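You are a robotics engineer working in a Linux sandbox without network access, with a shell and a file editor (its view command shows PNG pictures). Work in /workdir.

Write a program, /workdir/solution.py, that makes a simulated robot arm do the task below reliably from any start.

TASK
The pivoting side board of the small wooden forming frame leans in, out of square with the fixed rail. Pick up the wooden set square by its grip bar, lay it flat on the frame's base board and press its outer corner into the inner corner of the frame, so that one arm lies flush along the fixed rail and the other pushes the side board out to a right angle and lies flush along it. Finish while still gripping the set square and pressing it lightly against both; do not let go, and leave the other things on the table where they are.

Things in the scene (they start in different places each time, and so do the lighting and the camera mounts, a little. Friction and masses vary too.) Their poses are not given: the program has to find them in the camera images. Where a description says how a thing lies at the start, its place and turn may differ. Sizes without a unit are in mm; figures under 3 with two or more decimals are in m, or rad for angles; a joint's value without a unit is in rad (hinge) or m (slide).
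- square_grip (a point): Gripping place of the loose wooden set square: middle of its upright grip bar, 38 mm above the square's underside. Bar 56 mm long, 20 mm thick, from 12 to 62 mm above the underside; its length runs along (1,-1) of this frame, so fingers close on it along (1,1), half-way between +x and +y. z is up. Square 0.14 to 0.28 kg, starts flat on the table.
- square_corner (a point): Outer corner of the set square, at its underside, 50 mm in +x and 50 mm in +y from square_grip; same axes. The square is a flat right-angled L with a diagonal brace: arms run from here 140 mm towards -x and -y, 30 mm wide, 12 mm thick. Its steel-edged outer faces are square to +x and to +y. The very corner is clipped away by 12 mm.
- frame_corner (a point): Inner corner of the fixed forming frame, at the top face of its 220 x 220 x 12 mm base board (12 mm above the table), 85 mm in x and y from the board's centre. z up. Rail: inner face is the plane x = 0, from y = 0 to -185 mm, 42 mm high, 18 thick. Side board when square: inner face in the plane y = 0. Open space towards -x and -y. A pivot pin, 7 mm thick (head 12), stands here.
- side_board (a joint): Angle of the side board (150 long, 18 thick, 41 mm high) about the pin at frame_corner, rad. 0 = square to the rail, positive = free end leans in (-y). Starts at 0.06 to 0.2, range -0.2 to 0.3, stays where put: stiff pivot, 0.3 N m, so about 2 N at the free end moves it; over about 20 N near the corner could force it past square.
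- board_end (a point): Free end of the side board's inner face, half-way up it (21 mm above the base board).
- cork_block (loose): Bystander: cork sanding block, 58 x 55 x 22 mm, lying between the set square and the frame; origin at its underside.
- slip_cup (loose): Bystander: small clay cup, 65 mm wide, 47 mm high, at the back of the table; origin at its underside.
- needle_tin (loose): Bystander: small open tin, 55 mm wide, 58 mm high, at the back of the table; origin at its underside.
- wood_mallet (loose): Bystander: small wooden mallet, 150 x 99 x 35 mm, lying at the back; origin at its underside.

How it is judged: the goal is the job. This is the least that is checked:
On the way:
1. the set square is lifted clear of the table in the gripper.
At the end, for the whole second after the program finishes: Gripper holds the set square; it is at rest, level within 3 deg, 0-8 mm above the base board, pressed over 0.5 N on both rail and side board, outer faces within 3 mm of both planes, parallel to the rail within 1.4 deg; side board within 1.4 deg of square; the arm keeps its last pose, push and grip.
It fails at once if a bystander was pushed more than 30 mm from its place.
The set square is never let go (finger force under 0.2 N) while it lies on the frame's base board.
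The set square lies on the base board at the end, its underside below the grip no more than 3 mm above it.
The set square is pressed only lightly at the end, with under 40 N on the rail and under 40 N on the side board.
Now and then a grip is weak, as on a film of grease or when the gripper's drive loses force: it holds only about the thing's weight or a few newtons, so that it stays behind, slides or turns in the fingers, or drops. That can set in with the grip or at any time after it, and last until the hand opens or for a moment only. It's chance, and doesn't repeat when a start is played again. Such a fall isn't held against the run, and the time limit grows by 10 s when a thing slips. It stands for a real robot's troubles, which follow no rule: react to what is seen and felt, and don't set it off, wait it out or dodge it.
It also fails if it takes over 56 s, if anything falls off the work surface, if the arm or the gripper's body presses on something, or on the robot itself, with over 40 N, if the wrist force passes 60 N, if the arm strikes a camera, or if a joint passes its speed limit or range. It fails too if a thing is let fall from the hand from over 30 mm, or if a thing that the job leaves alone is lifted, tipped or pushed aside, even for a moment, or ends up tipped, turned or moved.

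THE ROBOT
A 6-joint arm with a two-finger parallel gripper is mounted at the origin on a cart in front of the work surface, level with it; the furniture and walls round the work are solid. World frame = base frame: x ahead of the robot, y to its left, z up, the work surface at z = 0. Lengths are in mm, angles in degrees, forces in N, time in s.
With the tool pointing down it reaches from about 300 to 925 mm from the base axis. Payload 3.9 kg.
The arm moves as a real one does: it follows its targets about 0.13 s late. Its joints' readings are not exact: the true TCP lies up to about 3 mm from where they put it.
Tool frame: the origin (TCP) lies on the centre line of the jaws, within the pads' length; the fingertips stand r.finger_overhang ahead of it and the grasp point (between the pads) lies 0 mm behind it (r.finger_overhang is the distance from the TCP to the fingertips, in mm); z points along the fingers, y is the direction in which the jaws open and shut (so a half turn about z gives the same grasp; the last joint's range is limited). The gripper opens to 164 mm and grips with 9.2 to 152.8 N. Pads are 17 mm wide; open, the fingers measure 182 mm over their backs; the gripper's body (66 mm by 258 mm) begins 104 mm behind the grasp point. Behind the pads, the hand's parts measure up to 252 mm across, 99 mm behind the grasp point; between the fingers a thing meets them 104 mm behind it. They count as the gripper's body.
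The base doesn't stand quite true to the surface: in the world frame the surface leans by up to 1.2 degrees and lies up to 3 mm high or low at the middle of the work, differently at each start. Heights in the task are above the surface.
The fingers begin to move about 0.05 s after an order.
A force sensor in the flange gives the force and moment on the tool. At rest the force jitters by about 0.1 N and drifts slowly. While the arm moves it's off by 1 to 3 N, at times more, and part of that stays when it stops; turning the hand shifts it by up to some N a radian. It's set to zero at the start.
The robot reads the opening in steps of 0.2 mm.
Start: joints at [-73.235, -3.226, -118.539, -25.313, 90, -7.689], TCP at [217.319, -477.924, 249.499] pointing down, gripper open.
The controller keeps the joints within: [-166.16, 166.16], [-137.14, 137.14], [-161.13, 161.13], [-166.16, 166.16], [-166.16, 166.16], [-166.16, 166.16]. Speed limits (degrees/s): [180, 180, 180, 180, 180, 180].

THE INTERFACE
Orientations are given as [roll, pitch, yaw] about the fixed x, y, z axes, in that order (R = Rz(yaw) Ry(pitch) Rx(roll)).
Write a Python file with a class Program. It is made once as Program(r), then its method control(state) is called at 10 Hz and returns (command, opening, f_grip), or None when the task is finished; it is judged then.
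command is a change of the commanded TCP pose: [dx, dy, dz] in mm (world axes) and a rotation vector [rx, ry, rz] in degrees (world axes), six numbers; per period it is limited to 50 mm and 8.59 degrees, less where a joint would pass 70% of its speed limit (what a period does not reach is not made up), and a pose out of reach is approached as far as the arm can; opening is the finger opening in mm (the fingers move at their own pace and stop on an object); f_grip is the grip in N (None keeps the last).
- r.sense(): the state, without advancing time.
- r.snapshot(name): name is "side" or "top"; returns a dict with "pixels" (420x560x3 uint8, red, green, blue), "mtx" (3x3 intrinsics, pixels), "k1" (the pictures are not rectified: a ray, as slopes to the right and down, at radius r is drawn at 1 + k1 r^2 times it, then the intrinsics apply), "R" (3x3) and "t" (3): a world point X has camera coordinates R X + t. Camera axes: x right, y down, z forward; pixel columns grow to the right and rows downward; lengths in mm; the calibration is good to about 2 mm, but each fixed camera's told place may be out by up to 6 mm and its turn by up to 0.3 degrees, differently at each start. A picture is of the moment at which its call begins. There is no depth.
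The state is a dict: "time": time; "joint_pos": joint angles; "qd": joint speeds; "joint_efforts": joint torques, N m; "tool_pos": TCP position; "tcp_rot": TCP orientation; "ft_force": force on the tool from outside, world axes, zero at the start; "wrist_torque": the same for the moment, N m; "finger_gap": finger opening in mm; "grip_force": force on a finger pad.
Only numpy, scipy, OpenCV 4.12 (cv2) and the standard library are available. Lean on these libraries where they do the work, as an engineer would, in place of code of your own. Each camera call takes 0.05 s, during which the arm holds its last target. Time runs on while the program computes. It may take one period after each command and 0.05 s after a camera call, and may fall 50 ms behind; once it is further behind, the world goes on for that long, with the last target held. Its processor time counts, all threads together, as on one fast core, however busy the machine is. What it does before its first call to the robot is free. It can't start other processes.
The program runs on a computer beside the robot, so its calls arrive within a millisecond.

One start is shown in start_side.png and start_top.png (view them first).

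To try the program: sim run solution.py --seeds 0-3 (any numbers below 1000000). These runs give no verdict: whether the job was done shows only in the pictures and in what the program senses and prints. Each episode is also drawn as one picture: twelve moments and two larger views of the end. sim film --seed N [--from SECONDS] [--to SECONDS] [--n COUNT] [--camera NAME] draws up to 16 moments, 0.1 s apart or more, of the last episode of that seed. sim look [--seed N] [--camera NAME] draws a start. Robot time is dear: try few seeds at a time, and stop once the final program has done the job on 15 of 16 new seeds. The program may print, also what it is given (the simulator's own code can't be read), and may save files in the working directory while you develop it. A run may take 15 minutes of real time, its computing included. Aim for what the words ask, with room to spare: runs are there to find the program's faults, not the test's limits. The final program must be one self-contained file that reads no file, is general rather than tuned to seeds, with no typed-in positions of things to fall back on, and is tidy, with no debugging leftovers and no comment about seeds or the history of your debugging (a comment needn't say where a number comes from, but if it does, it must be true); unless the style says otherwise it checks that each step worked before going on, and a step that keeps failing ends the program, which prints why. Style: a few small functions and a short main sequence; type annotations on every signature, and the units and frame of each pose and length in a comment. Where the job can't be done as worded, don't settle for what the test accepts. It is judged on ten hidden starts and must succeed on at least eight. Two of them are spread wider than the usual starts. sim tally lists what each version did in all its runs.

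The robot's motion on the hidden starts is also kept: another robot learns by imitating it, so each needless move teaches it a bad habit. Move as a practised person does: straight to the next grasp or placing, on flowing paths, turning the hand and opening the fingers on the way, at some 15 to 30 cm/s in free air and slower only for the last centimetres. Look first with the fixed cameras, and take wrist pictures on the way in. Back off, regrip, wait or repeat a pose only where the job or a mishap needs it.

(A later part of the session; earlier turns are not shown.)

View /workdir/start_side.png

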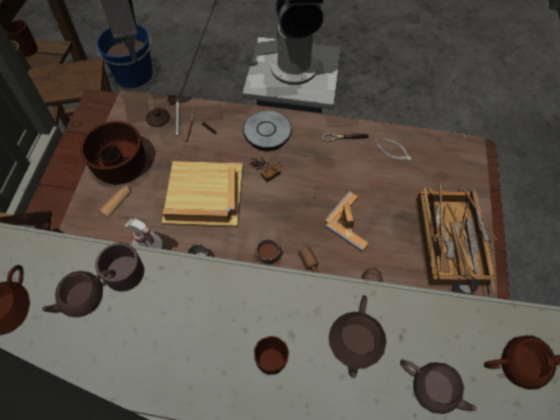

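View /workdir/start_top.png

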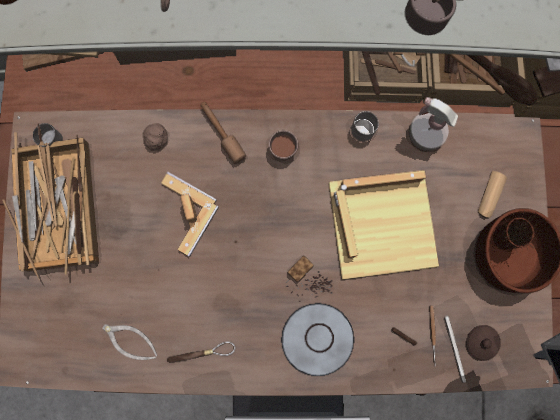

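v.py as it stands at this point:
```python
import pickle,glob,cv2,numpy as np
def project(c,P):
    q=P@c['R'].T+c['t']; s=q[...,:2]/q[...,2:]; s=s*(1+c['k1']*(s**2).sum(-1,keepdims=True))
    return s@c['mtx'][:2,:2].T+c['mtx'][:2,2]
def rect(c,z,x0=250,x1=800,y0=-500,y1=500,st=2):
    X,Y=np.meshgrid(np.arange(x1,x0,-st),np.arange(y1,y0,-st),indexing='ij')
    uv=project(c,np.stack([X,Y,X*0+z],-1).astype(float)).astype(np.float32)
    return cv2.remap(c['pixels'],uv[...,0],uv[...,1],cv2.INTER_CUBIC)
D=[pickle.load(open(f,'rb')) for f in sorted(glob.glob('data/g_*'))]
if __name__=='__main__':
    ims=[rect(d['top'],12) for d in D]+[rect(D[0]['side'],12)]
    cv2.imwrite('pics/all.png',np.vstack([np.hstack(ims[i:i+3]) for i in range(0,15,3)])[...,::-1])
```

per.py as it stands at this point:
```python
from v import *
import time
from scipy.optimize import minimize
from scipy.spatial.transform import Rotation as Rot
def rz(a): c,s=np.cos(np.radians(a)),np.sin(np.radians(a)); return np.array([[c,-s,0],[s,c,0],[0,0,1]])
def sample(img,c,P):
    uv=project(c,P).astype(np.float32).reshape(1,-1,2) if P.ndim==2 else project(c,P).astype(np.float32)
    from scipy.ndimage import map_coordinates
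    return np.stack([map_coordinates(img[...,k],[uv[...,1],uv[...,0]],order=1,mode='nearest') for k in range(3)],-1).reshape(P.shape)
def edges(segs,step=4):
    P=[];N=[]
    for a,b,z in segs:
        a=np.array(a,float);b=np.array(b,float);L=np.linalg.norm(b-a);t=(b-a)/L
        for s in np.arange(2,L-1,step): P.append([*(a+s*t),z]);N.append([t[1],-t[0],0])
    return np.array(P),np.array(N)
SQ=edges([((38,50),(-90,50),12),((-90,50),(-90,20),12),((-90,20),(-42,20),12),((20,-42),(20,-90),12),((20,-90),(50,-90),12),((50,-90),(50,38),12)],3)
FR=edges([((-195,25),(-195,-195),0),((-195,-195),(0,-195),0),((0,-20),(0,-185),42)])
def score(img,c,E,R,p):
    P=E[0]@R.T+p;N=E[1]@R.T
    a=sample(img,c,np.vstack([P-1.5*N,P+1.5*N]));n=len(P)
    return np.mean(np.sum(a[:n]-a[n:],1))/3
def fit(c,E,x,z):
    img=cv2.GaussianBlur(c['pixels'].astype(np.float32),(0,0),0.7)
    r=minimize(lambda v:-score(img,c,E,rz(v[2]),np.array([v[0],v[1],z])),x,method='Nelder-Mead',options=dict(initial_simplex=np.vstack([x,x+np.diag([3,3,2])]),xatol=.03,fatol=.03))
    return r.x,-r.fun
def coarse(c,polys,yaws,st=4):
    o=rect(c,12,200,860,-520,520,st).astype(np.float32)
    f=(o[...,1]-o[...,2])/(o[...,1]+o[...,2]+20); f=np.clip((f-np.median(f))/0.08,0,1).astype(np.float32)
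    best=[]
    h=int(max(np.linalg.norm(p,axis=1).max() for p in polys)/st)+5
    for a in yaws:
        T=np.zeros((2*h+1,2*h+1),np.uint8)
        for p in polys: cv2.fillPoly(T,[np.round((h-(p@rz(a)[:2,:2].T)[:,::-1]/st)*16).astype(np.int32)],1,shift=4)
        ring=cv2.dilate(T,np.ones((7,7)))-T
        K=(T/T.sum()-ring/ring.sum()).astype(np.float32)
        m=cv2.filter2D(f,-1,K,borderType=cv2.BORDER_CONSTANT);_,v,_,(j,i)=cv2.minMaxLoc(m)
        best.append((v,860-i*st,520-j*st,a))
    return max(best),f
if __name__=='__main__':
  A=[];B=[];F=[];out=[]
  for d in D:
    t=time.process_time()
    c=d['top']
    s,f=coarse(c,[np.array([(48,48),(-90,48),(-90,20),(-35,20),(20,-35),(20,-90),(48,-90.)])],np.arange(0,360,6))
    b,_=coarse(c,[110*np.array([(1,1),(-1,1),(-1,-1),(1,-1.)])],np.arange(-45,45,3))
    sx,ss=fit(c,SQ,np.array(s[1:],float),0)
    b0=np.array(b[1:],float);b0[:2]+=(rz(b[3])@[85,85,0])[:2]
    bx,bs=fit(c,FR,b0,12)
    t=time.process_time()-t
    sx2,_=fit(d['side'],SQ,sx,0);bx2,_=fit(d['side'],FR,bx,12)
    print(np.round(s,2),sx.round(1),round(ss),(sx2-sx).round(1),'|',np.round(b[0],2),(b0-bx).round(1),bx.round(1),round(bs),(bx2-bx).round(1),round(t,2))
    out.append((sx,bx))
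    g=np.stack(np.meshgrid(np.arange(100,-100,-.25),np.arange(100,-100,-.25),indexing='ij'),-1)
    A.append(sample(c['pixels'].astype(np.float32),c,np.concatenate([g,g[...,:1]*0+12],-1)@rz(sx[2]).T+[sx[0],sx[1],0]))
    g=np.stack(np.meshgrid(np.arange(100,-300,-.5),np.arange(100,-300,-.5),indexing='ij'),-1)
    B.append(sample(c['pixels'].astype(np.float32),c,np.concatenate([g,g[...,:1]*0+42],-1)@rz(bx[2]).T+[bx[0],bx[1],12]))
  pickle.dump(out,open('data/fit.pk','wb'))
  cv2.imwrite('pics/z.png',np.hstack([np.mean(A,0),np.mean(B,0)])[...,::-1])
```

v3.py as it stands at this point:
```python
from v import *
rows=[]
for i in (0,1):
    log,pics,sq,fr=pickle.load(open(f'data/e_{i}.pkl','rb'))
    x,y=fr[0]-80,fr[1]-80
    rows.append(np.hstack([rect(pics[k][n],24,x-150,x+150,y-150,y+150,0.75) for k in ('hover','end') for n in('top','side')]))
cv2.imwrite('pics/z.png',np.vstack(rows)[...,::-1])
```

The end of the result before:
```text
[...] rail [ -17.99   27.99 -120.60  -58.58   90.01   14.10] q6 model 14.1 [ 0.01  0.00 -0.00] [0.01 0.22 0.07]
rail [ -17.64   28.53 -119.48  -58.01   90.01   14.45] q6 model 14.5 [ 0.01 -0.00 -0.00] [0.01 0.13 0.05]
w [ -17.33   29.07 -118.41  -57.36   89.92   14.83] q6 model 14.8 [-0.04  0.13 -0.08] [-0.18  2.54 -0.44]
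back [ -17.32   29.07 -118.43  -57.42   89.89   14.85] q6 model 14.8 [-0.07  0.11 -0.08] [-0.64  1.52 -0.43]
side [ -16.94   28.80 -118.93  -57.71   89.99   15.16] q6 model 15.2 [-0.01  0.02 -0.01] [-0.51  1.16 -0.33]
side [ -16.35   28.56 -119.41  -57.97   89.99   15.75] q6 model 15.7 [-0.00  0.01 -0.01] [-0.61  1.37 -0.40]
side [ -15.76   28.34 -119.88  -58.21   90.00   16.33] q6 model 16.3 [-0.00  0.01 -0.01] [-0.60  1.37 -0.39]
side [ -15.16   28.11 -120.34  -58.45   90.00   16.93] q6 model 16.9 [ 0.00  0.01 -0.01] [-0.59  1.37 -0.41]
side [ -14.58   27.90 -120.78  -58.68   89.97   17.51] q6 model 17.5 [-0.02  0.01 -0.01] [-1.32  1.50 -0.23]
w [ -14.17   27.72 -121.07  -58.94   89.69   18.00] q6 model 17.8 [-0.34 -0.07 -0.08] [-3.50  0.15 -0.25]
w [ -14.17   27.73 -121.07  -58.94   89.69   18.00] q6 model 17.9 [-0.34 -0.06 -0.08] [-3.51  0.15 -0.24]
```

```bash
cd /workdir; cat > solution.py <<'E'
"""Pick up the set square and press it into the corner of the forming frame.

Units are mm, degrees, N and N mm. Poses are in the world frame unless noted.
A "place" is [x, y, yaw] of a thing that lies flat. A hand "pose" is
[x, y, z, tilt about x, tilt about y, yaw] of the TCP, tool pointing down.
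"""
from typing import Any, Generator, Optional

import cv2
import numpy as np
from scipy.optimize import minimize
from scipy.spatial.transform import Rotation

Array = np.ndarray
Steps = Generator[None, None, Any]  # yields once per control period
Outline = tuple[Array, Array]  # edge points (mm) and outward normals, in the thing's frame

PERIOD = 0.1  # s
ARM_LAG = 0.13  # s
ARM_OFFSET = 70.2  # mm, from the base axis to the plane in which the TCP swings
WRIST_RANGE = 162.0  # deg, usable range of the last joint
MIN_RADIUS = 390.0  # mm, free paths keep this far from the base axis
FLANGE_HEIGHT = 275.0  # mm, force sensor above the held square's edge

GRIP_HEIGHT = 38.0  # mm, TCP above the square's underside
CORNER = 50.0  # mm, square's outer faces from its grip point
ARM_LENGTH = 140.0  # mm
BAR_THICKNESS = 20.0  # mm
BASE_HEIGHT = 12.0  # mm, base board's top above the table
CARRY_HEIGHT = 135.0  # mm, TCP above the table; the square clears the rail and the bystanders
CLEARANCE = 18.0  # mm, from rail and side board when laying down; covers the camera error
OPENING = 70.0  # mm
CARRY_GRIP, LAY_GRIP, PRESS_GRIP = 60.0, 30.0, 80.0  # N


class Failure(Exception):
    """The job cannot go on."""


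class Slip(Exception):
    """The square is not properly in the hand."""


def about_z(angle: float) -> Array:
    """Rotation matrix for a yaw in degrees."""
    return Rotation.from_euler("z", angle, degrees=True).as_matrix()


def wrap(angle: float) -> float:
    return (angle + 180.0) % 360.0 - 180.0


# ---------------------------------------------------------------- seeing

def outline(*edges: tuple[float, float, float, float, float]) -> Outline:
    """Sample level edges (x0, y0, x1, y1, z in mm) that run anticlockwise round a thing."""
    points, normals = [], []
    for x0, y0, x1, y1, z in edges:
        length = np.hypot(x1 - x0, y1 - y0)
        count = int(length / 3)
        points.append(np.linspace([x0, y0, z], [x1, y1, z], count + 2)[1:-1])
        normals.append(np.tile([(y1 - y0) / length, (x0 - x1) / length, 0.0], (count, 1)))
    return np.vstack(points), np.vstack(normals)


# The square is given about the point under its grip, the frame's parts about frame_corner.
SQUARE_SHAPE = np.array([(48, 48), (-90, 48), (-90, 20), (-35, 20), (20, -35), (20, -90), (48, -90)])
SQUARE_EDGES = outline((38, 50, -90, 50, 12), (-90, 50, -90, 20, 12), (-90, 20, -42, 20, 12),
                       (20, -42, 20, -90, 12), (20, -90, 50, -90, 12), (50, -90, 50, 38, 12))
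FRAME_SHAPE = np.array([(25, 25), (-195, 25), (-195, -195), (25, -195)])
FRAME_EDGES = outline((-120, 25, -195, 25, 0), (-195, 25, -195, -195, 0), (-195, -195, 0, -195, 0),
                      (0, -20, 0, -185, 42))
BOARD_EDGES = outline((-150, 0, -20, 0, 42), (-50, 18, -150, 18, 42), (-150, 18, -150, 0, 42))


def colours(view: dict, points: Array) -> Array:
    """RGB that a camera sees at a 2-D array of world points (mm)."""
    rays = points @ view["R"].T + view["t"]
    slopes = rays[..., :2] / rays[..., 2:]
    slopes *= 1 + view["k1"] * (slopes ** 2).sum(-1, keepdims=True)
    pixels = (slopes @ view["mtx"][:2, :2].T + view["mtx"][:2, 2]).astype(np.float32)
    return cv2.remap(view["smooth"], pixels, None, cv2.INTER_LINEAR, borderMode=cv2.BORDER_REPLICATE)


def take_views(robot: Any) -> list[dict]:
    """Top and side pictures, each with a lightly smoothed float copy."""
    views = [robot.snapshot(name) for name in ("top", "side")]
    return [dict(v, smooth=cv2.GaussianBlur(v["pixels"].astype(np.float32), (0, 0), 0.7)) for v in views]


def search(view: dict, shape: Array, yaws: Array) -> tuple[Array, float]:
    """Rough place of a pale wooden shape (polygon, mm) on the table, and its match from 0 to 1."""
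    cell = 4.0  # mm
    grid = np.mgrid[220:860:cell, -520:520:cell]
    rgb = colours(view, np.stack([*grid, np.full_like(grid[0], BASE_HEIGHT)], -1))
    yellow = (rgb[..., 1] - rgb[..., 2]) / (rgb[..., 1] + rgb[..., 2] + 20)
    wood = np.clip((yellow - np.median(yellow)) / 0.08, 0, 1)
    half = int(np.linalg.norm(shape, axis=1).max() / cell) + 5
    found = []
    for yaw in yaws:
        inside = np.zeros((2 * half + 1, 2 * half + 1), np.float32)
        corners = half + (shape @ about_z(yaw)[:2, :2].T)[:, ::-1] / cell
        cv2.fillPoly(inside, [np.round(corners * 16).astype(np.int32)], 1, shift=4)
        rim = cv2.dilate(inside, np.ones((7, 7))) - inside
        match = cv2.filter2D(wood, -1, inside / inside.sum() - rim / rim.sum(), borderType=cv2.BORDER_CONSTANT)
        _, best, _, (col, row) = cv2.minMaxLoc(match)
        found.append((best, *grid[:, row, col], yaw))
    best, *place = max(found)
    return np.array(place), best


def edge_steps(view: dict, edges: Outline, place: Array, z: float, reach: float) -> Array:
    """RGB just inside less RGB just outside (reach, mm) each edge point of a thing at height z (mm)."""
    turn = about_z(place[2])
    points, normals = edges[0] @ turn.T + [*place[:2], z], edges[1] @ turn.T
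    inner, outer = colours(view, np.stack([points - reach * normals, points + reach * normals]))
    return inner - outer


def refine(view: dict, edges: Outline, place: Array, z: float) -> Array:
    """The place near a guess at which a thing's bright top faces end on its outline."""
    for reach in (5.0, 1.5):
        simplex = np.vstack([place, place + np.diag([0.6, 0.6, 0.3]) * reach])
        place = minimize(lambda p: -edge_steps(view, edges, p, z, reach).mean(), place, method="Nelder-Mead",
                         options={"initial_simplex": simplex, "xatol": 0.05, "fatol": 0.05}).x
    return place


def locate(views: list[dict], name: str, shape: Array, edges: Outline, yaws: Array, z: float) -> Array:
    """A thing's place as each camera sees it, one row per camera."""
    rough, match = search(views[0], shape, yaws)
    if match < 0.55:
        raise Failure(f"the {name} is not to be seen")
    from_top = refine(views[0], edges, rough, z)
    return np.array([from_top, refine(views[1], edges, from_top, z)])


def board_angle(views: list[dict], frames: Array) -> float:
    """Lean of the side board (deg), given the frame's place in each camera."""
    def contrast(angle: float) -> float:
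        steps = [edge_steps(view, BOARD_EDGES, frame + [0, 0, angle], BASE_HEIGHT, 2.0)
                 for view, frame in zip(views, frames)]
        return np.sqrt(np.linalg.norm(steps, axis=-1)).mean()
    return max(np.arange(-2.0, 17.5, 0.5), key=contrast)


def survey(robot: Any) -> tuple[Array, Array, float]:
    """Places of square_grip and frame_corner, and the side board's lean (deg)."""
    views = take_views(robot)
    squares = locate(views, "set square", SQUARE_SHAPE, SQUARE_EDGES, np.arange(0, 360, 6), 0.0)
    frames = locate(views, "frame", FRAME_SHAPE, FRAME_EDGES, np.arange(-45, 45, 3), BASE_HEIGHT)
    # The cameras' mounting errors are independent, so meeting part-way lessens them.
    apart = (squares[1] - squares[0] + frames[1] - frames[0]) / 2
    shift = np.clip(apart, -15, 15) * [0.3, 0.45, 0.0]
    return squares[0] + shift, frames[0] + shift, board_angle(views, frames)


# ---------------------------------------------------------------- moving

class Hand:
    """The arm's latest state and its commanded pose, opening and grip."""

    def __init__(self, state: dict) -> None:
        self.state = state
        self.pose = np.array([*state["tool_pos"], 0.0, 0.0, state["tcp_rot"][2]])
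        self.opening = state["finger_gap"]
        self.grip = CARRY_GRIP
        self.holding = False

    def wrench(self) -> Array:
        """Force (N) and moment (N mm) on the tool, as rows in world axes; not tared."""
        return np.array([self.state["ft_force"], 1000 * self.state["wrist_torque"]])

    def step(self, pose: Array) -> Steps:
        """Command a pose for one period and check that what is held is still there."""
        self.pose = pose
        yield
        if self.holding and self.state["finger_gap"] < BAR_THICKNESS - 5:
            raise Slip("the square left the fingers")


def orientation(pose: Array) -> Rotation:
    return Rotation.from_rotvec([*pose[3:5], 0], degrees=True) * Rotation.from_euler("z", pose[5], degrees=True)


def upright(xy: Array, z: float, yaw: float) -> Array:
    return np.array([xy[0], xy[1], z, 0.0, 0.0, yaw])


def heading(xy: Array) -> float:
    """Hand yaw (deg) at a world point (mm) with the last joint at mid-range."""
    return np.degrees(np.arctan2(xy[1], xy[0]) - np.arcsin(ARM_OFFSET / np.hypot(xy[0], xy[1])))


def path(start: Array, legs: list[tuple[Array, float]]) -> Array:
    """One pose per period through (pose, speed in mm/s) legs, with rounded corners."""
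    poses, times = [start], [0.0]
    for pose, speed in legs:
        move = pose - poses[-1]
        times.append(times[-1] + max(np.linalg.norm(move[:3]) / speed, abs(move[5]) / 80.0, 1e-3))
        poses.append(pose)
    ticks = np.arange(-3, np.ceil(times[-1] / PERIOD) + 5) * PERIOD
    track = np.array([np.interp(ticks, times, column) for column in np.transpose(poses)])
    radius = np.hypot(*track[:2])
    track[:2] *= np.maximum(1.0, min(MIN_RADIUS, radius[0], radius[-1]) / radius)
    return np.array([np.convolve(row, np.array([1, 2, 3, 2, 1]) / 9, "valid") for row in track]).T


def glide(hand: Hand, *legs: tuple[Array, float]) -> Steps:
    for pose in path(hand.pose, list(legs)):
        yield from hand.step(pose)


def choose_yaws(hand: Hand, square: Array, goal: Array) -> tuple[float, float]:
    """Hand yaws (deg) for the grasp and for the goal place: the least turning within the wrist's range."""
    options = []
    for jaws in (-45.0, 135.0):
        wrist = [wrap(place[2] + jaws - heading(place)) for place in (square, goal)]
        grasp, lay = heading(square) + wrist[0], heading(goal) + wrist[1]
        if np.abs(wrist).max() < WRIST_RANGE:
            options.append((abs(grasp - hand.pose[5]) + abs(lay - grasp), grasp, lay))
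    if not options:
        raise Failure("no grasp")
    return min(options)[1:]


def grasp(hand: Hand, square: Array, yaw: float) -> Steps:
    """Reach for the grip bar and close on it."""
    hand.opening, hand.grip = OPENING, CARRY_GRIP
    yield from glide(hand, (upright(square, 140.0, yaw), 280.0), (upright(square, GRIP_HEIGHT, yaw), 160.0))
    hand.opening = 0.0
    for _ in range(12):
        gap = hand.state["finger_gap"]
        yield from hand.step(hand.pose)
        if hand.state["grip_force"] > 0.8 * hand.grip:
            break
    if abs(hand.state["finger_gap"] - BAR_THICKNESS) > 3:
        raise Slip("the fingers did not close on the bar")
    hand.holding = True


def carry_down(hand: Hand, xy: Array, yaw: float, floor: float) -> Steps:
    """Carry the square to xy and lower it until it touches a floor (mm); returns the free wrench."""
    rest = floor + GRIP_HEIGHT
    legs = [(upright(hand.pose, CARRY_HEIGHT, hand.pose[5]), 180.0), (upright(xy, CARRY_HEIGHT, yaw), 280.0),
            (upright(xy, rest + 40, yaw), 130.0), (upright(xy, rest + 12, yaw), 45.0), (upright(xy, rest - 20, yaw), 14.0)]
    recent = []
    for pose in path(hand.pose, legs):
        yield from hand.step(pose)
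        recent = recent[-5:] + [hand.wrench()]
        if np.linalg.norm(pose[:2] - xy[:2]) < 0.1 and pose[2] < rest + 45:
            hand.grip = LAY_GRIP
            free = np.mean(recent[-5:-2], 0)
            if (hand.wrench() - free)[0, 2] > 2.5:
                hand.pose = upright(xy, hand.state["tool_pos"][2] - 0.5, yaw)
                return free
    raise Slip("the square met no surface")


def contact(hand: Hand, free: Array, axes: Array) -> tuple[Array, Array]:
    """Contact force (N) and moment (N mm) about the point under the grip, in the given axes."""
    force, moment = (hand.wrench() - free) @ axes
    return force, moment + np.cross([0, 0, FLANGE_HEIGHT], force)


def lay_flat(hand: Hand, free: Array) -> Steps:
    """Press down lightly and rock the square about its touching edge until it bears evenly."""
    even = 0
    for _ in range(40):
        force, moment = contact(hand, free, np.eye(3))
        spot = np.array([-moment[1], moment[0], 0.0]) / max(force[2], 3.0)  # centre of pressure, mm
        tilt = np.clip(hand.pose[3:5] + np.clip(moment[:2] / 1500, -0.3, 0.3), -3, 3) - hand.pose[3:5]
        move = np.cross(np.radians([*tilt, 0]), [0, 0, GRIP_HEIGHT] - spot)
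        move[2] += 0.06 * (force[2] - 8.0)
        even = even + 1 if force[2] > 4.5 and np.linalg.norm(spot) < 25 else 0
        if even == 2:
            return
        yield from hand.step(hand.pose + [*move, *tilt, 0.0])
    print("not level")


def press_home(hand: Hand, free: Array, frame: Array) -> Steps:
    """Slide to the rail, then along it until the side board stands square, and press on both."""
    axes = about_z(frame[2])
    hand.grip = PRESS_GRIP
    home = np.array([*frame[:2], 0.0]) + axes @ [-CORNER, -CORNER, 0.0]
    met = np.array([False, False])  # rail, side board
    start_yaw, steady = hand.pose[5], 0
    for _ in range(150):
        force, moment = contact(hand, free, axes)
        push = -force[:2]
        left = ((home - hand.pose[:3]) @ axes)[:2]
        if left.min() < -25:
            raise Failure("the square met no rail or side board")
        want = np.array([8.0, 10.0]) if met[1] else np.array([5.0, 10.0])
        speed = np.clip(left * 0.8, 8.0, 25.0)
        arrived = ~met & (push > [4.0, 9.0])
        met |= arrived
        slide = np.where(met, [0.04, 0.06] * (want - push), speed * PERIOD) - arrived * speed * ARM_LAG * 0.5
        turn = 0.0
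        if met[0] and not met[1]:
            turn = np.clip(hand.pose[5] + np.clip((moment[2] + 26 * push[0]) / 3000, -0.1, 0.1), start_yaw - 1.2, start_yaw + 1.2) - hand.pose[5]
        lift = 0.04 * (force[2] - 3.0)
        steady = steady + 1 if met.all() and np.abs(want - push).max() < 1.5 else 0
        if steady == 3:
            return
        yield from hand.step(hand.pose + [*axes @ [*slide, lift], 0.0, 0.0, turn])
    raise Failure("the pressing force did not settle")


def job(robot: Any, hand: Hand) -> Steps:
    square, frame, lean = survey(robot)
    print(square, frame, lean)
    offset = [-CORNER - CLEARANCE, -CORNER - CLEARANCE - (ARM_LENGTH + CLEARANCE) * np.tan(np.radians(lean)), 0]
    goal = frame + about_z(frame[2]) @ offset
    grasp_yaw, lay_yaw = choose_yaws(hand, square, goal)
    yield from grasp(hand, square, grasp_yaw)
    free = yield from carry_down(hand, goal, lay_yaw, BASE_HEIGHT)
    yield from lay_flat(hand, free)
    yield from press_home(hand, free, frame)


class Program:
    def __init__(self, r: Any) -> None:
        self.hand = Hand(r.sense())
        self.steps = job(r, self.hand)

    def control(self, state: dict) -> Optional[tuple[Array, float, float]]:
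        hand = self.hand
        hand.state, before = state, hand.pose
        try:
            next(self.steps)
        except StopIteration:
            return None
        except (Failure, Slip) as reason:
            print(f"Stopped: {reason}.")
            return None
        turn = (orientation(hand.pose) * orientation(before).inv()).as_rotvec(degrees=True)
        return np.r_[hand.pose[:3] - before[:3], turn], hand.opening, hand.grip
E
cat > pt.py <<'E'
from v import *
import solution as S,time
np.set_printoptions(suppress=True,precision=1,linewidth=200)
ims=[]
for d in D:
    class R:
        def snapshot(s,n): return d[n]
    t=time.process_time(); sq,fr,l=S.survey(R())[:3]; t=time.process_time()-t
    V=S.take_views(R())
    a=S.locate(V,'',S.SQUARE_SHAPE,S.SQUARE_EDGES,np.arange(0,360,6),0);b=S.locate(V,'',S.FRAME_SHAPE,S.FRAME_EDGES,np.arange(-45,45,3),12)
    print(a[0],a[1]-a[0],b[0],b[1]-b[0],l,S.board_angle(V[:1],b[:1]),S.board_angle(V[1:],b[1:]),round(t,2))
    im=cv2.resize(d['top']['pixels'],None,fx=3,fy=3,interpolation=cv2.INTER_CUBIC)
    for E,p,z in((S.FRAME_EDGES,b[0],12),(S.BOARD_EDGES,b[0]+[0,0,l],12)):
        for u in project(d['top'],E[0]@S.about_z(p[2]).T+[*p[:2],z])[::2]: cv2.circle(im,tuple(np.round(u*3+1).astype(int)),1,(0,0,255),-1)
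    u=(project(d['top'],np.array([*b[0][:2],0])+S.about_z(b[0][2])@[-85,-85,0])*3).astype(int)
    ims.append(im[u[1]-190:u[1]+190,u[0]-190:u[0]+190])
ims+=[ims[0]*0]*2
cv2.imwrite('pics/z.png',np.vstack([np.hstack(ims[i:i+4]) for i in range(0,16,4)])[...,::-1])
E
OMP_NUM_THREADS=1 python3 pt.py
```

View /workdir/pics/z.png

```text
[ 537.4 -136.   178. ] [-6.4  3.9  0.6] [636.6 293.  -14.1] [-12.2   4.5   0.5] 10.5 10.5 10.5 0.23
[420.2 264.3 101.2] [ 3.6 -8.3  0.1] [632.8 -11.9  13.1] [ 2.9 -9.3 -0.1] 4.5 4.5 4.5 0.23
[628.7 140.7  18.3] [ 2.6  3.8 -0.2] [660.2 -61.2   2.3] [ 5.8  4.9 -0.3] 5.0 2.0 5.5 0.2
[ 597.  -127.2   35. ] [7.6 5.3 0.9] [627.  285.8 -11.8] [4.5 4.7 0.8] 9.0 9.0 10.0 0.23
[ 553.7 -180.5  336.2] [ 3.4 -5.7  0.6] [607.2 334.3 -12.1] [-1.  -4.7  0.2] 7.5 8.0 7.0 0.23
[453.7 228.3 316. ] [-3.7 -1.5  0.8] [612.6 -73.8  -6.1] [ 4.3 -0.3  0.8] 12.5 12.5 12.5 0.23
[ 500.5 -257.1  126.3] [ 0.8 10.   0.1] [637.6 303.1  -3.5] [ 3.   7.8 -0. ] 4.0 4.0 3.5 0.23
[492.6  88.3 258. ] [-4.7  0.4  0.2] [676.6 -92.6  -7.7] [-0.3  1.8  0.7] 8.5 8.5 8.5 0.23
[ 522.5 -191.9  129. ] [-4.5 -5.1  0.4] [606.5 276.    8.2] [-1.3 -4.5 -0. ] 7.0 7.0 7.0 0.23
[632.9 126.6 217.9] [-7.   0.5  0.3] [668.5 -86.5   8. ] [-7.5  1.9  0.5] 7.0 7.0 6.0 0.23
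[ 474.3 -244.7  352.5] [-1.6  3.   0.5] [585.7 218.7 -10.1] [-10.5   4.7   0.3] 10.5 10.5 9.5 0.23
[ 445.6 -188.9  232.2] [15.2 -2.1  0.3] [621.8 327.7 -13.4] [15.2 -0.9  0.5] 9.0 9.0 8.5 0.23
[583.8 282.2 234.4] [-4.4 -5.   0.3] [712.6 -54.9  -9.4] [-1.6 -5.8  0.1] 10.5 10.5 9.5 0.23
[475.6 284.3 276.9] [ 3.   0.1 -0.3] [622.4 -74.2  -6.7] [-15.   -3.8  -0.4] 12.0 12.0 12.0 0.22
```

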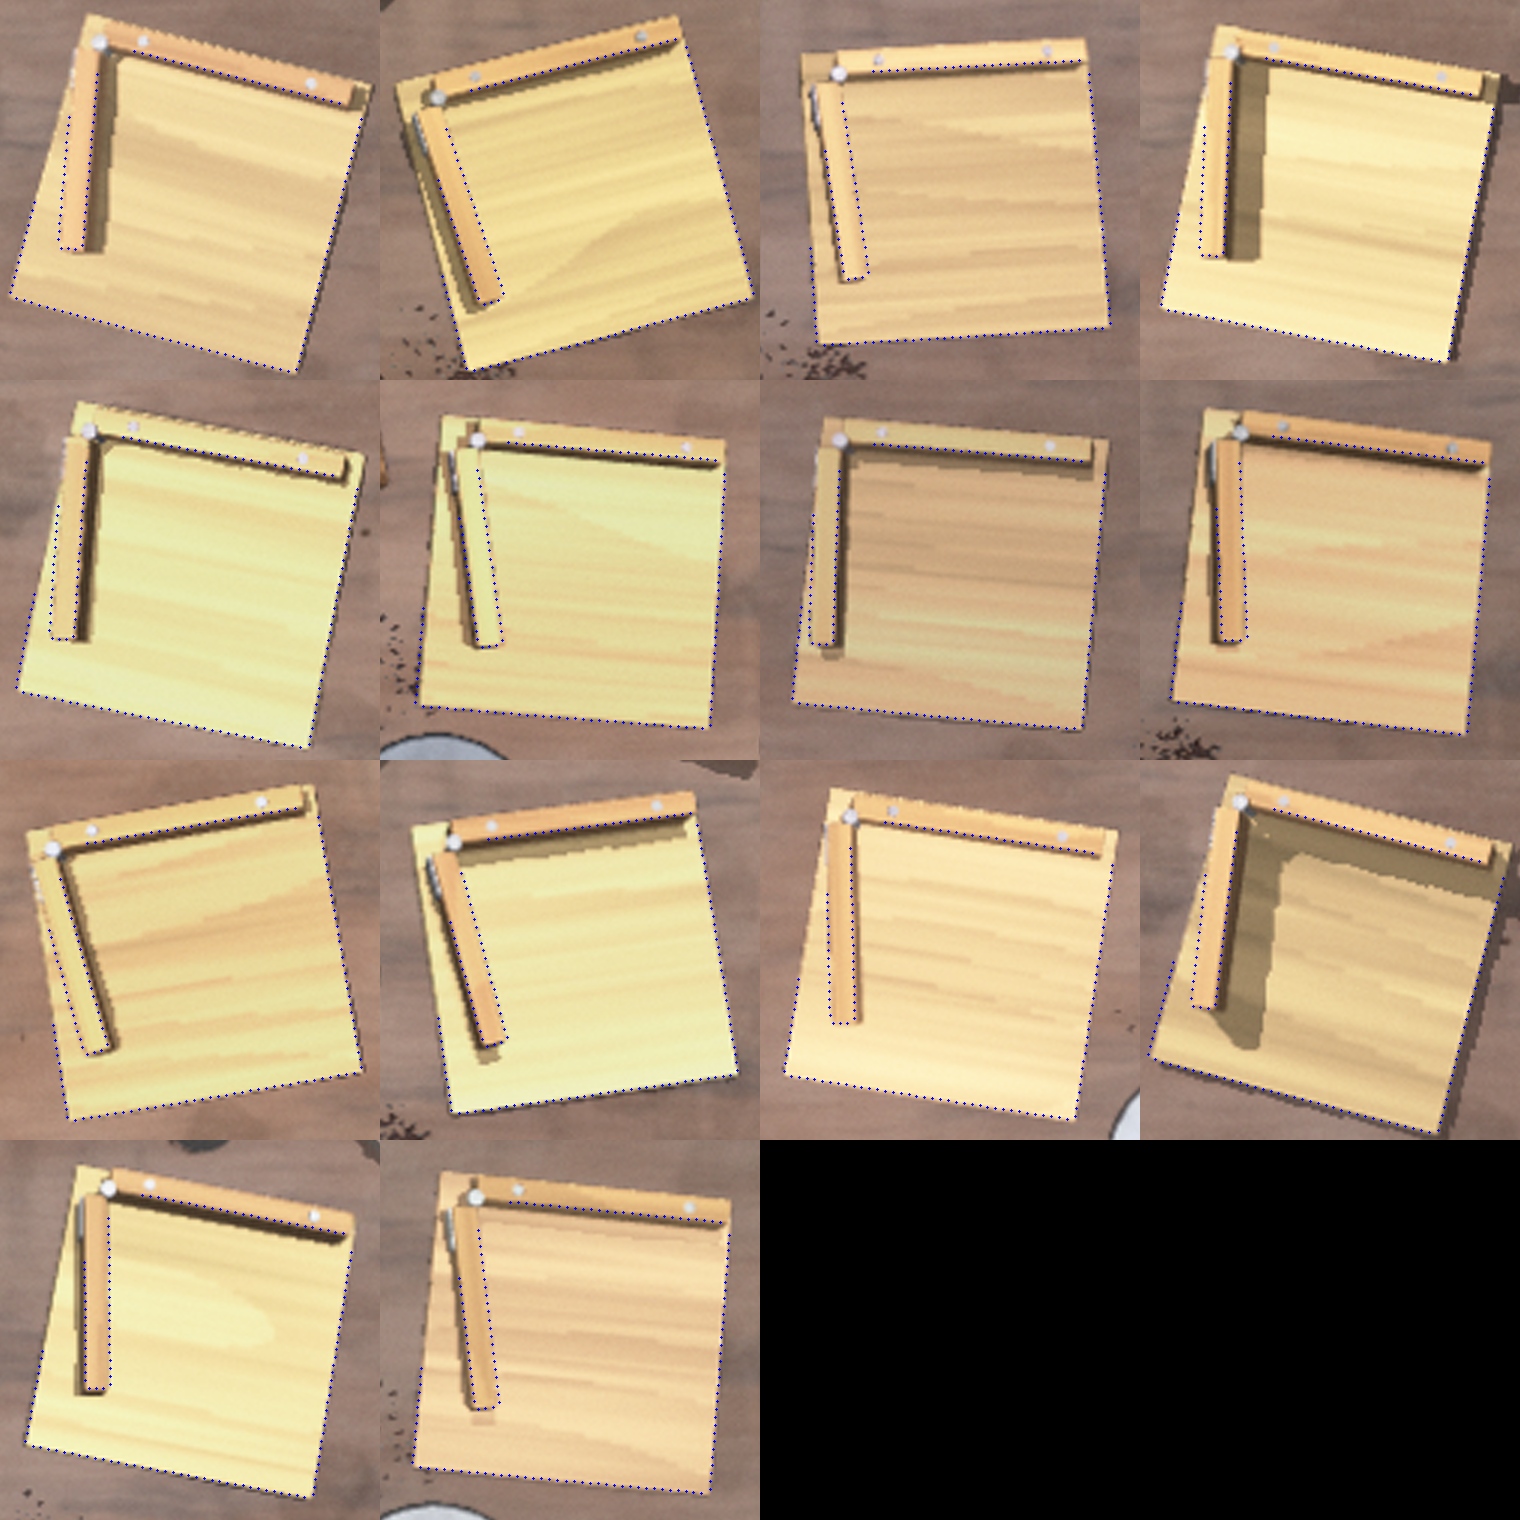

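```bash
cd /workdir; python3 - <<'E'
s=open('solution.py').read()
s=s.replace("                      (0, -20, 0, -185, 42))","                      (25, -195, 25, 25, 0), (0, -20, 0, -185, 42))")
open('solution.py','w').write(s)
E
OMP_NUM_THREADS=1 python3 pt.py
cat > wrap.txt <<'E'

import pickle, os, time as _t
_P=Program
INJECT=None
class Program:
    def __init__(s,r):
        s.pics=[]; s.r=r
        class R:
            finger_overhang=r.finger_overhang
            def sense(_): return r.sense()
            def snapshot(_,n):
                v=r.snapshot(n); s.pics.append((n,r.sense()['time'],v)); return v
        s.R=R(); s.p=_P(s.R); s.log=[]; s.k=None; s.inj={}
        s.id='%04d'%(abs(r.snapshot('top')['t'][0]*1000)%10000)+'_%d'%(_t.time()%100000)
    def tag(s):
        g=s.p.steps;n=[]
        while g is not None: n.append(g.gi_code.co_name); g=g.gi_yieldfrom
        return '/'.join(x for x in n[1:] if x not in('step','glide'))
    def control(s,st):
        h=s.p.hand
        if s.k is None:
            c=s.p.control(st)
            if c is not None:
                s.log.append((s.tag(),h.pose.copy(),st,h.opening,h.grip))
                return INJECT(s,st,c) if INJECT else c
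            s.k=0; print('done at %.1f'%st['time'],s.id)
        s.k+=1; s.log.append(('hold' if s.k<=11 else 'after',h.pose.copy(),st,h.opening,h.grip))
        if s.k<=11: return np.zeros(6),h.opening,h.grip
        if s.k<=15: return np.zeros(6),40,20
        if s.k<=18: return np.r_[0,0,30.,0,0,0],40,20
        if s.k<=25: return np.r_[-25.,-40*np.sign(h.pose[1]),10,0,0,0],40,20
        if s.k<=27: return np.zeros(6),40,20
        s.R.snapshot('top');s.R.snapshot('side')
        pickle.dump((s.log,s.pics),open('data/r_%s.pkl'%s.id,'wb'))
E
cat > an.py <<'E'
import pickle,sys,glob,os,numpy as np,cv2
import solution as S
from v import rect
from scipy.optimize import minimize
np.set_printoptions(suppress=True,linewidth=220,precision=1,floatmode='fixed')
def views(p): return [dict(v,smooth=cv2.GaussianBlur(v['pixels'].astype(np.float32),(0,0),0.7)) for _,_,v in p]
def load(f):
    log,pics=pickle.load(open(f,'rb')); V=views(pics[:2])
    r,_=S.search(V[0],S.FRAME_SHAPE,np.arange(-45,45,3)); fr=S.refine(V[0],S.FRAME_EDGES,r,12)
    return log,pics,fr
def trace(f,t0=0,t1=99):
    log,pics,fr=load(f);R=S.about_z(fr[2]);o=np.r_[fr[:2],0]
    for t,p,s,op,g in log:
        if t0<=s['time']<=t1 and t!='after': print('%.1f'%s['time'],t,(p[:3]-o)@R,'[%.2f %.2f %.2f]'%(p[3],p[4],S.wrap(p[5]-fr[2]+45)),'e',(s['tool_pos']-p[:3])@R,'F',s['ft_force']@R,'M',(s['wrist_torque']@R*1000).astype(int),'%.1f %.1f'%(s['finger_gap'],s['grip_force']))
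def summary(fs):
    ims=[]
    for f in fs:
        log,pics,fr=load(f);R=S.about_z(fr[2]);o=np.r_[fr[:2],0]
        ph=[];last=None
        for t,p,s,*_ in log:
            if t!=last: ph.append('%s@%.1f'%(t[-9:],s['time']));last=t
        H=[l for l in log if l[0]=='hold'];L=[i for i,l in enumerate(log) if l[0].endswith('lay_flat')]
        print(f[7:-4],' '.join(ph[:-1]))
        if L:
            i=L[-1]
            while log[i][0].endswith('lay_flat'): i-=1
            free=np.mean([l[2]['ft_force'] for l in log[i-5:i-2]],0)
            F=np.array([(l[2]['ft_force']-free)@R for l in log[i:] if l[0]!='after'])
            print('    F end',F[-11],F[-1],'peak',np.abs(F).max(0),'pos',(H[-1][2]['tool_pos']-o)@R,'tilt',H[-1][1][3:5],'dyaw %.2f'%((H[-1][1][5]-fr[2]+45+90)%180-90),'gap %.1f grip %.0f'%(H[-1][2]['finger_gap'],H[-1][2]['grip_force']))
        V=views(pics[-2:])
        g=np.stack(np.meshgrid(np.arange(40,-200,-.6),np.arange(40,-200,-.6),indexing='ij'),-1)
        ims.append(S.colours(V[0],np.concatenate([g,g[...,:1]*0+42],-1)@R.T+o+[0,0,12]).astype(np.uint8))
        ang=np.arange(-5,5,.1)
        def sc(a):
            st=S.edge_steps(V[0],S.BOARD_EDGES,fr+[0,0,a],12,1.5); return np.sqrt(np.linalg.norm(st,axis=-1)).mean()
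        def fb(x):
            q=fr+np.r_[(R@[0,x[1],0])[:2],x[0]]
            return -np.linalg.norm(S.edge_steps(V[0],S.BOARD_EDGES,q,12,1.5),axis=-1).mean()
        b=minimize(fb,[0,0],method='Nelder-Mead',options=dict(initial_simplex=[[0,0],[.7,0],[0,1]])).x
        def fs_(x):
            q=fr+np.r_[(R@[x[0]-50,x[1]-50,0])[:2],x[2]]
            return -np.linalg.norm(S.edge_steps(V[0],EI,q,12,1.5),axis=-1).mean()
        q=minimize(fs_,[0,0,0],method='Nelder-Mead',options=dict(initial_simplex=np.vstack([np.zeros(3),np.diag([1,1,.6])]))).x
        print('    board angle %.1f (free fit %.1f)  square off'%(max(ang,key=sc),b[0]),q)
        cv2.putText(ims[-1],f[7:11],(300,390),0,.8,(0,0,0),2)
    while len(ims)%4: ims.append(ims[0]*0)
    cv2.imwrite('pics/z.png',np.vstack([np.hstack(ims[i:i+4]) for i in range(0,len(ims),4)])[...,::-1])
EI=S.outline((38,46,-90,46,12),(-90,46,-90,20,12),(-90,20,-42,20,12),(20,-42,20,-90,12),(20,-90,46,-90,12),(46,-90,46,38,12))
if __name__=='__main__':
    fs=sorted(glob.glob('data/r_*'),key=os.path.getmtime)
    if sys.argv[1]=='t': trace([f for f in fs if 'r_'+sys.argv[2] in f][-1],*map(float,sys.argv[3:]))
    else: summary(fs[-int(sys.argv[1]):])
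E
cat solution.py wrap.txt > dev.py; sim run dev.py --seeds 0-3; python3 an.py 4
```

View /workdir/pics/z.png

```text
[ 537.4 -136.   178. ] [-6.4  3.9  0.6] [636.4 293.2 -14.1] [-10.4   4.2   0.7] 10.5 10.5 10.5 0.23
[420.2 264.3 101.2] [ 3.6 -8.3  0.1] [632.7 -12.1  13.1] [ 4.9 -8.9 -0.2] 4.5 4.5 4.5 0.22
[628.7 140.7  18.3] [ 2.6  3.8 -0.2] [660.3 -61.3   2.3] [ 3.4  5.3 -0.1] 5.0 2.0 5.5 0.22
[ 597.  -127.2   35. ] [7.6 5.3 0.9] [626.7 286.  -11.8] [4.3 5.1 1. ] 9.0 9.0 10.5 0.22
[ 553.7 -180.5  336.2] [ 3.4 -5.7  0.6] [606.6 334.3 -12.1] [ 1.4 -4.8  0.4] 7.5 8.0 6.5 0.22
[453.7 228.3 316. ] [-3.7 -1.5  0.8] [612.  -73.8  -6.1] [4.2 0.1 0.9] 12.5 12.5 13.0 0.22
[ 500.5 -257.1  126.3] [ 0.8 10.   0.1] [637.1 303.4  -3.4] [ 3.7  7.4 -0.1] 4.0 4.0 3.5 0.23
[492.6  88.3 258. ] [-4.7  0.4  0.2] [676.6 -92.3  -7.6] [-2.1  1.6  0.6] 8.5 8.5 8.5 0.23
[ 522.5 -191.9  129. ] [-4.5 -5.1  0.4] [606.3 276.1   8.3] [-1.3 -4.4 -0. ] 7.0 7.0 7.0 0.23
[632.9 126.6 217.9] [-7.   0.5  0.3] [668.6 -86.6   7.9] [-4.3  2.3  0.3] 7.0 7.0 5.5 0.23
[ 474.3 -244.7  352.5] [-1.6  3.   0.5] [585.2 218.8 -10.1] [-5.1  4.3  0.5] 10.5 10.5 13.0 0.23
[ 445.6 -188.9  232.2] [15.2 -2.1  0.3] [621.3 327.7 -13.5] [-15.1   5.4   0.1] 9.5 9.0 11.5 0.23
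[583.8 282.2 234.4] [-4.4 -5.   0.3] [712.8 -54.9  -9.4] [-3.6 -4.9  0.3] 10.5 10.5 10.0 0.23
[475.6 284.3 276.9] [ 3.   0.1 -0.3] [622.  -74.2  -6.7] [-11.2  -2.6   0.3] 12.0 12.0 12.0 0.23
seed 0: ran (15.9 s, 0.25 s of it while the program computed)
  peaks (forces smoothed over 0.04 s; joint_speed as a share of its limit): {'wrist_N': 14.81, 'joint_speed': 0.35}
  printed:
    [ 534.85688838 -134.17169887  177.92230597] [633.89801946 294.9697339  -14.07800418] 10.5
    done at 11.8 5028_17007
seed 1: ran (17.71 s, 0.26 s of it while the program computed)
  peaks (forces smoothed over 0.04 s; joint_speed as a share of its limit): {'wrist_N': 15.14, 'joint_speed': 0.29}
  printed:
    [421.49436917 260.38057598 101.20155502] [633.92724862 -15.99386934  13.07600478] 4.5
    done at 13.6 0663_17007
seed 2: ran (15.0 s, 0.25 s of it while the program computed)
  peaks (forces smoothed over 0.04 s; joint_speed as a share of its limit): {'wrist_N': 12.72, 'joint_speed': 0.37}
  printed:
    [ 598.8173628  -124.98948862   34.99678356] [628.48144154 288.11950501 -11.8178545 ] 9.0
    done at 10.9 2496_17007
seed 3: ran (17.09 s, 0.24 s of it while the program computed)
  peaks (forces smoothed over 0.04 s; joint_speed as a share of its limit): {'wrist_N': 13.7, 'joint_speed': 0.28}
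  printed:
    [629.64172114 142.68627069  18.23442768] [661.1009138  -59.07248377   2.37135723] 5.0
    done at 13.0 1521_17007
seed 0 drawn, picture: /workdir/pics/film_20_0.png
seed 1 drawn, picture: /workdir/pics/film_20_1.png
seed 2 drawn, picture: /workdir/pics/film_20_2.png
seed 3 drawn, picture: /workdir/pics/film_20_3.png
4 run
1521_17007 grasp@0.1 arry_down@4.7 lay_flat@8.4 ress_home@8.9 hold@13.0
    F end [-9.0 -9.4  6.1] [-8.7 -9.9  6.7] peak [ 9.0 10.3 13.6] pos [-48.4 -46.4  52.1] tilt [ 0.7 -0.4] dyaw -0.20 gap 19.5 grip 80
    board angle 0.6 (free fit -1.1)  square off [ 3.3 -1.8 -0.4]
5028_17007 grasp@0.1 arry_down@3.7 lay_flat@8.0 ress_home@8.6 hold@11.8
    F end [ -7.5 -10.2   6.3] [-7.2 -9.8  6.3] peak [ 9.6 10.9  8.6] pos [-52.3 -53.3  55.5] tilt [ 0.5 -0.4] dyaw 0.20 gap 19.7 grip 59
    board angle -0.0 (free fit -0.1)  square off [-1.4 -0.2 -0.2]
0663_17007 grasp@0.1 arry_down@4.7 lay_flat@9.0 ress_home@9.9 hold@13.6
    F end [-7.2 -9.6  5.9] [ -6.4 -10.1   4.1] peak [10.7 11.0 16.2] pos [-45.8 -58.9  48.6] tilt [-0.1  0.3] dyaw 0.00 gap 19.5 grip 80
    board angle 0.8 (free fit 1.1)  square off [-0.2 -1.6  0.3]
2496_17007 grasp@0.1 arry_down@3.9 lay_flat@7.5 ress_home@8.2 hold@10.9
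    F end [-7.4 -9.4  4.3] [-7.2 -9.4  4.3] peak [8.0 9.6 5.4] pos [-51.0 -55.2  51.3] tilt [ 0.5 -0.5] dyaw 0.14 gap 19.7 grip 32
    board angle 0.2 (free fit 0.1)  square off [-0.1  0.3 -0.2]
```

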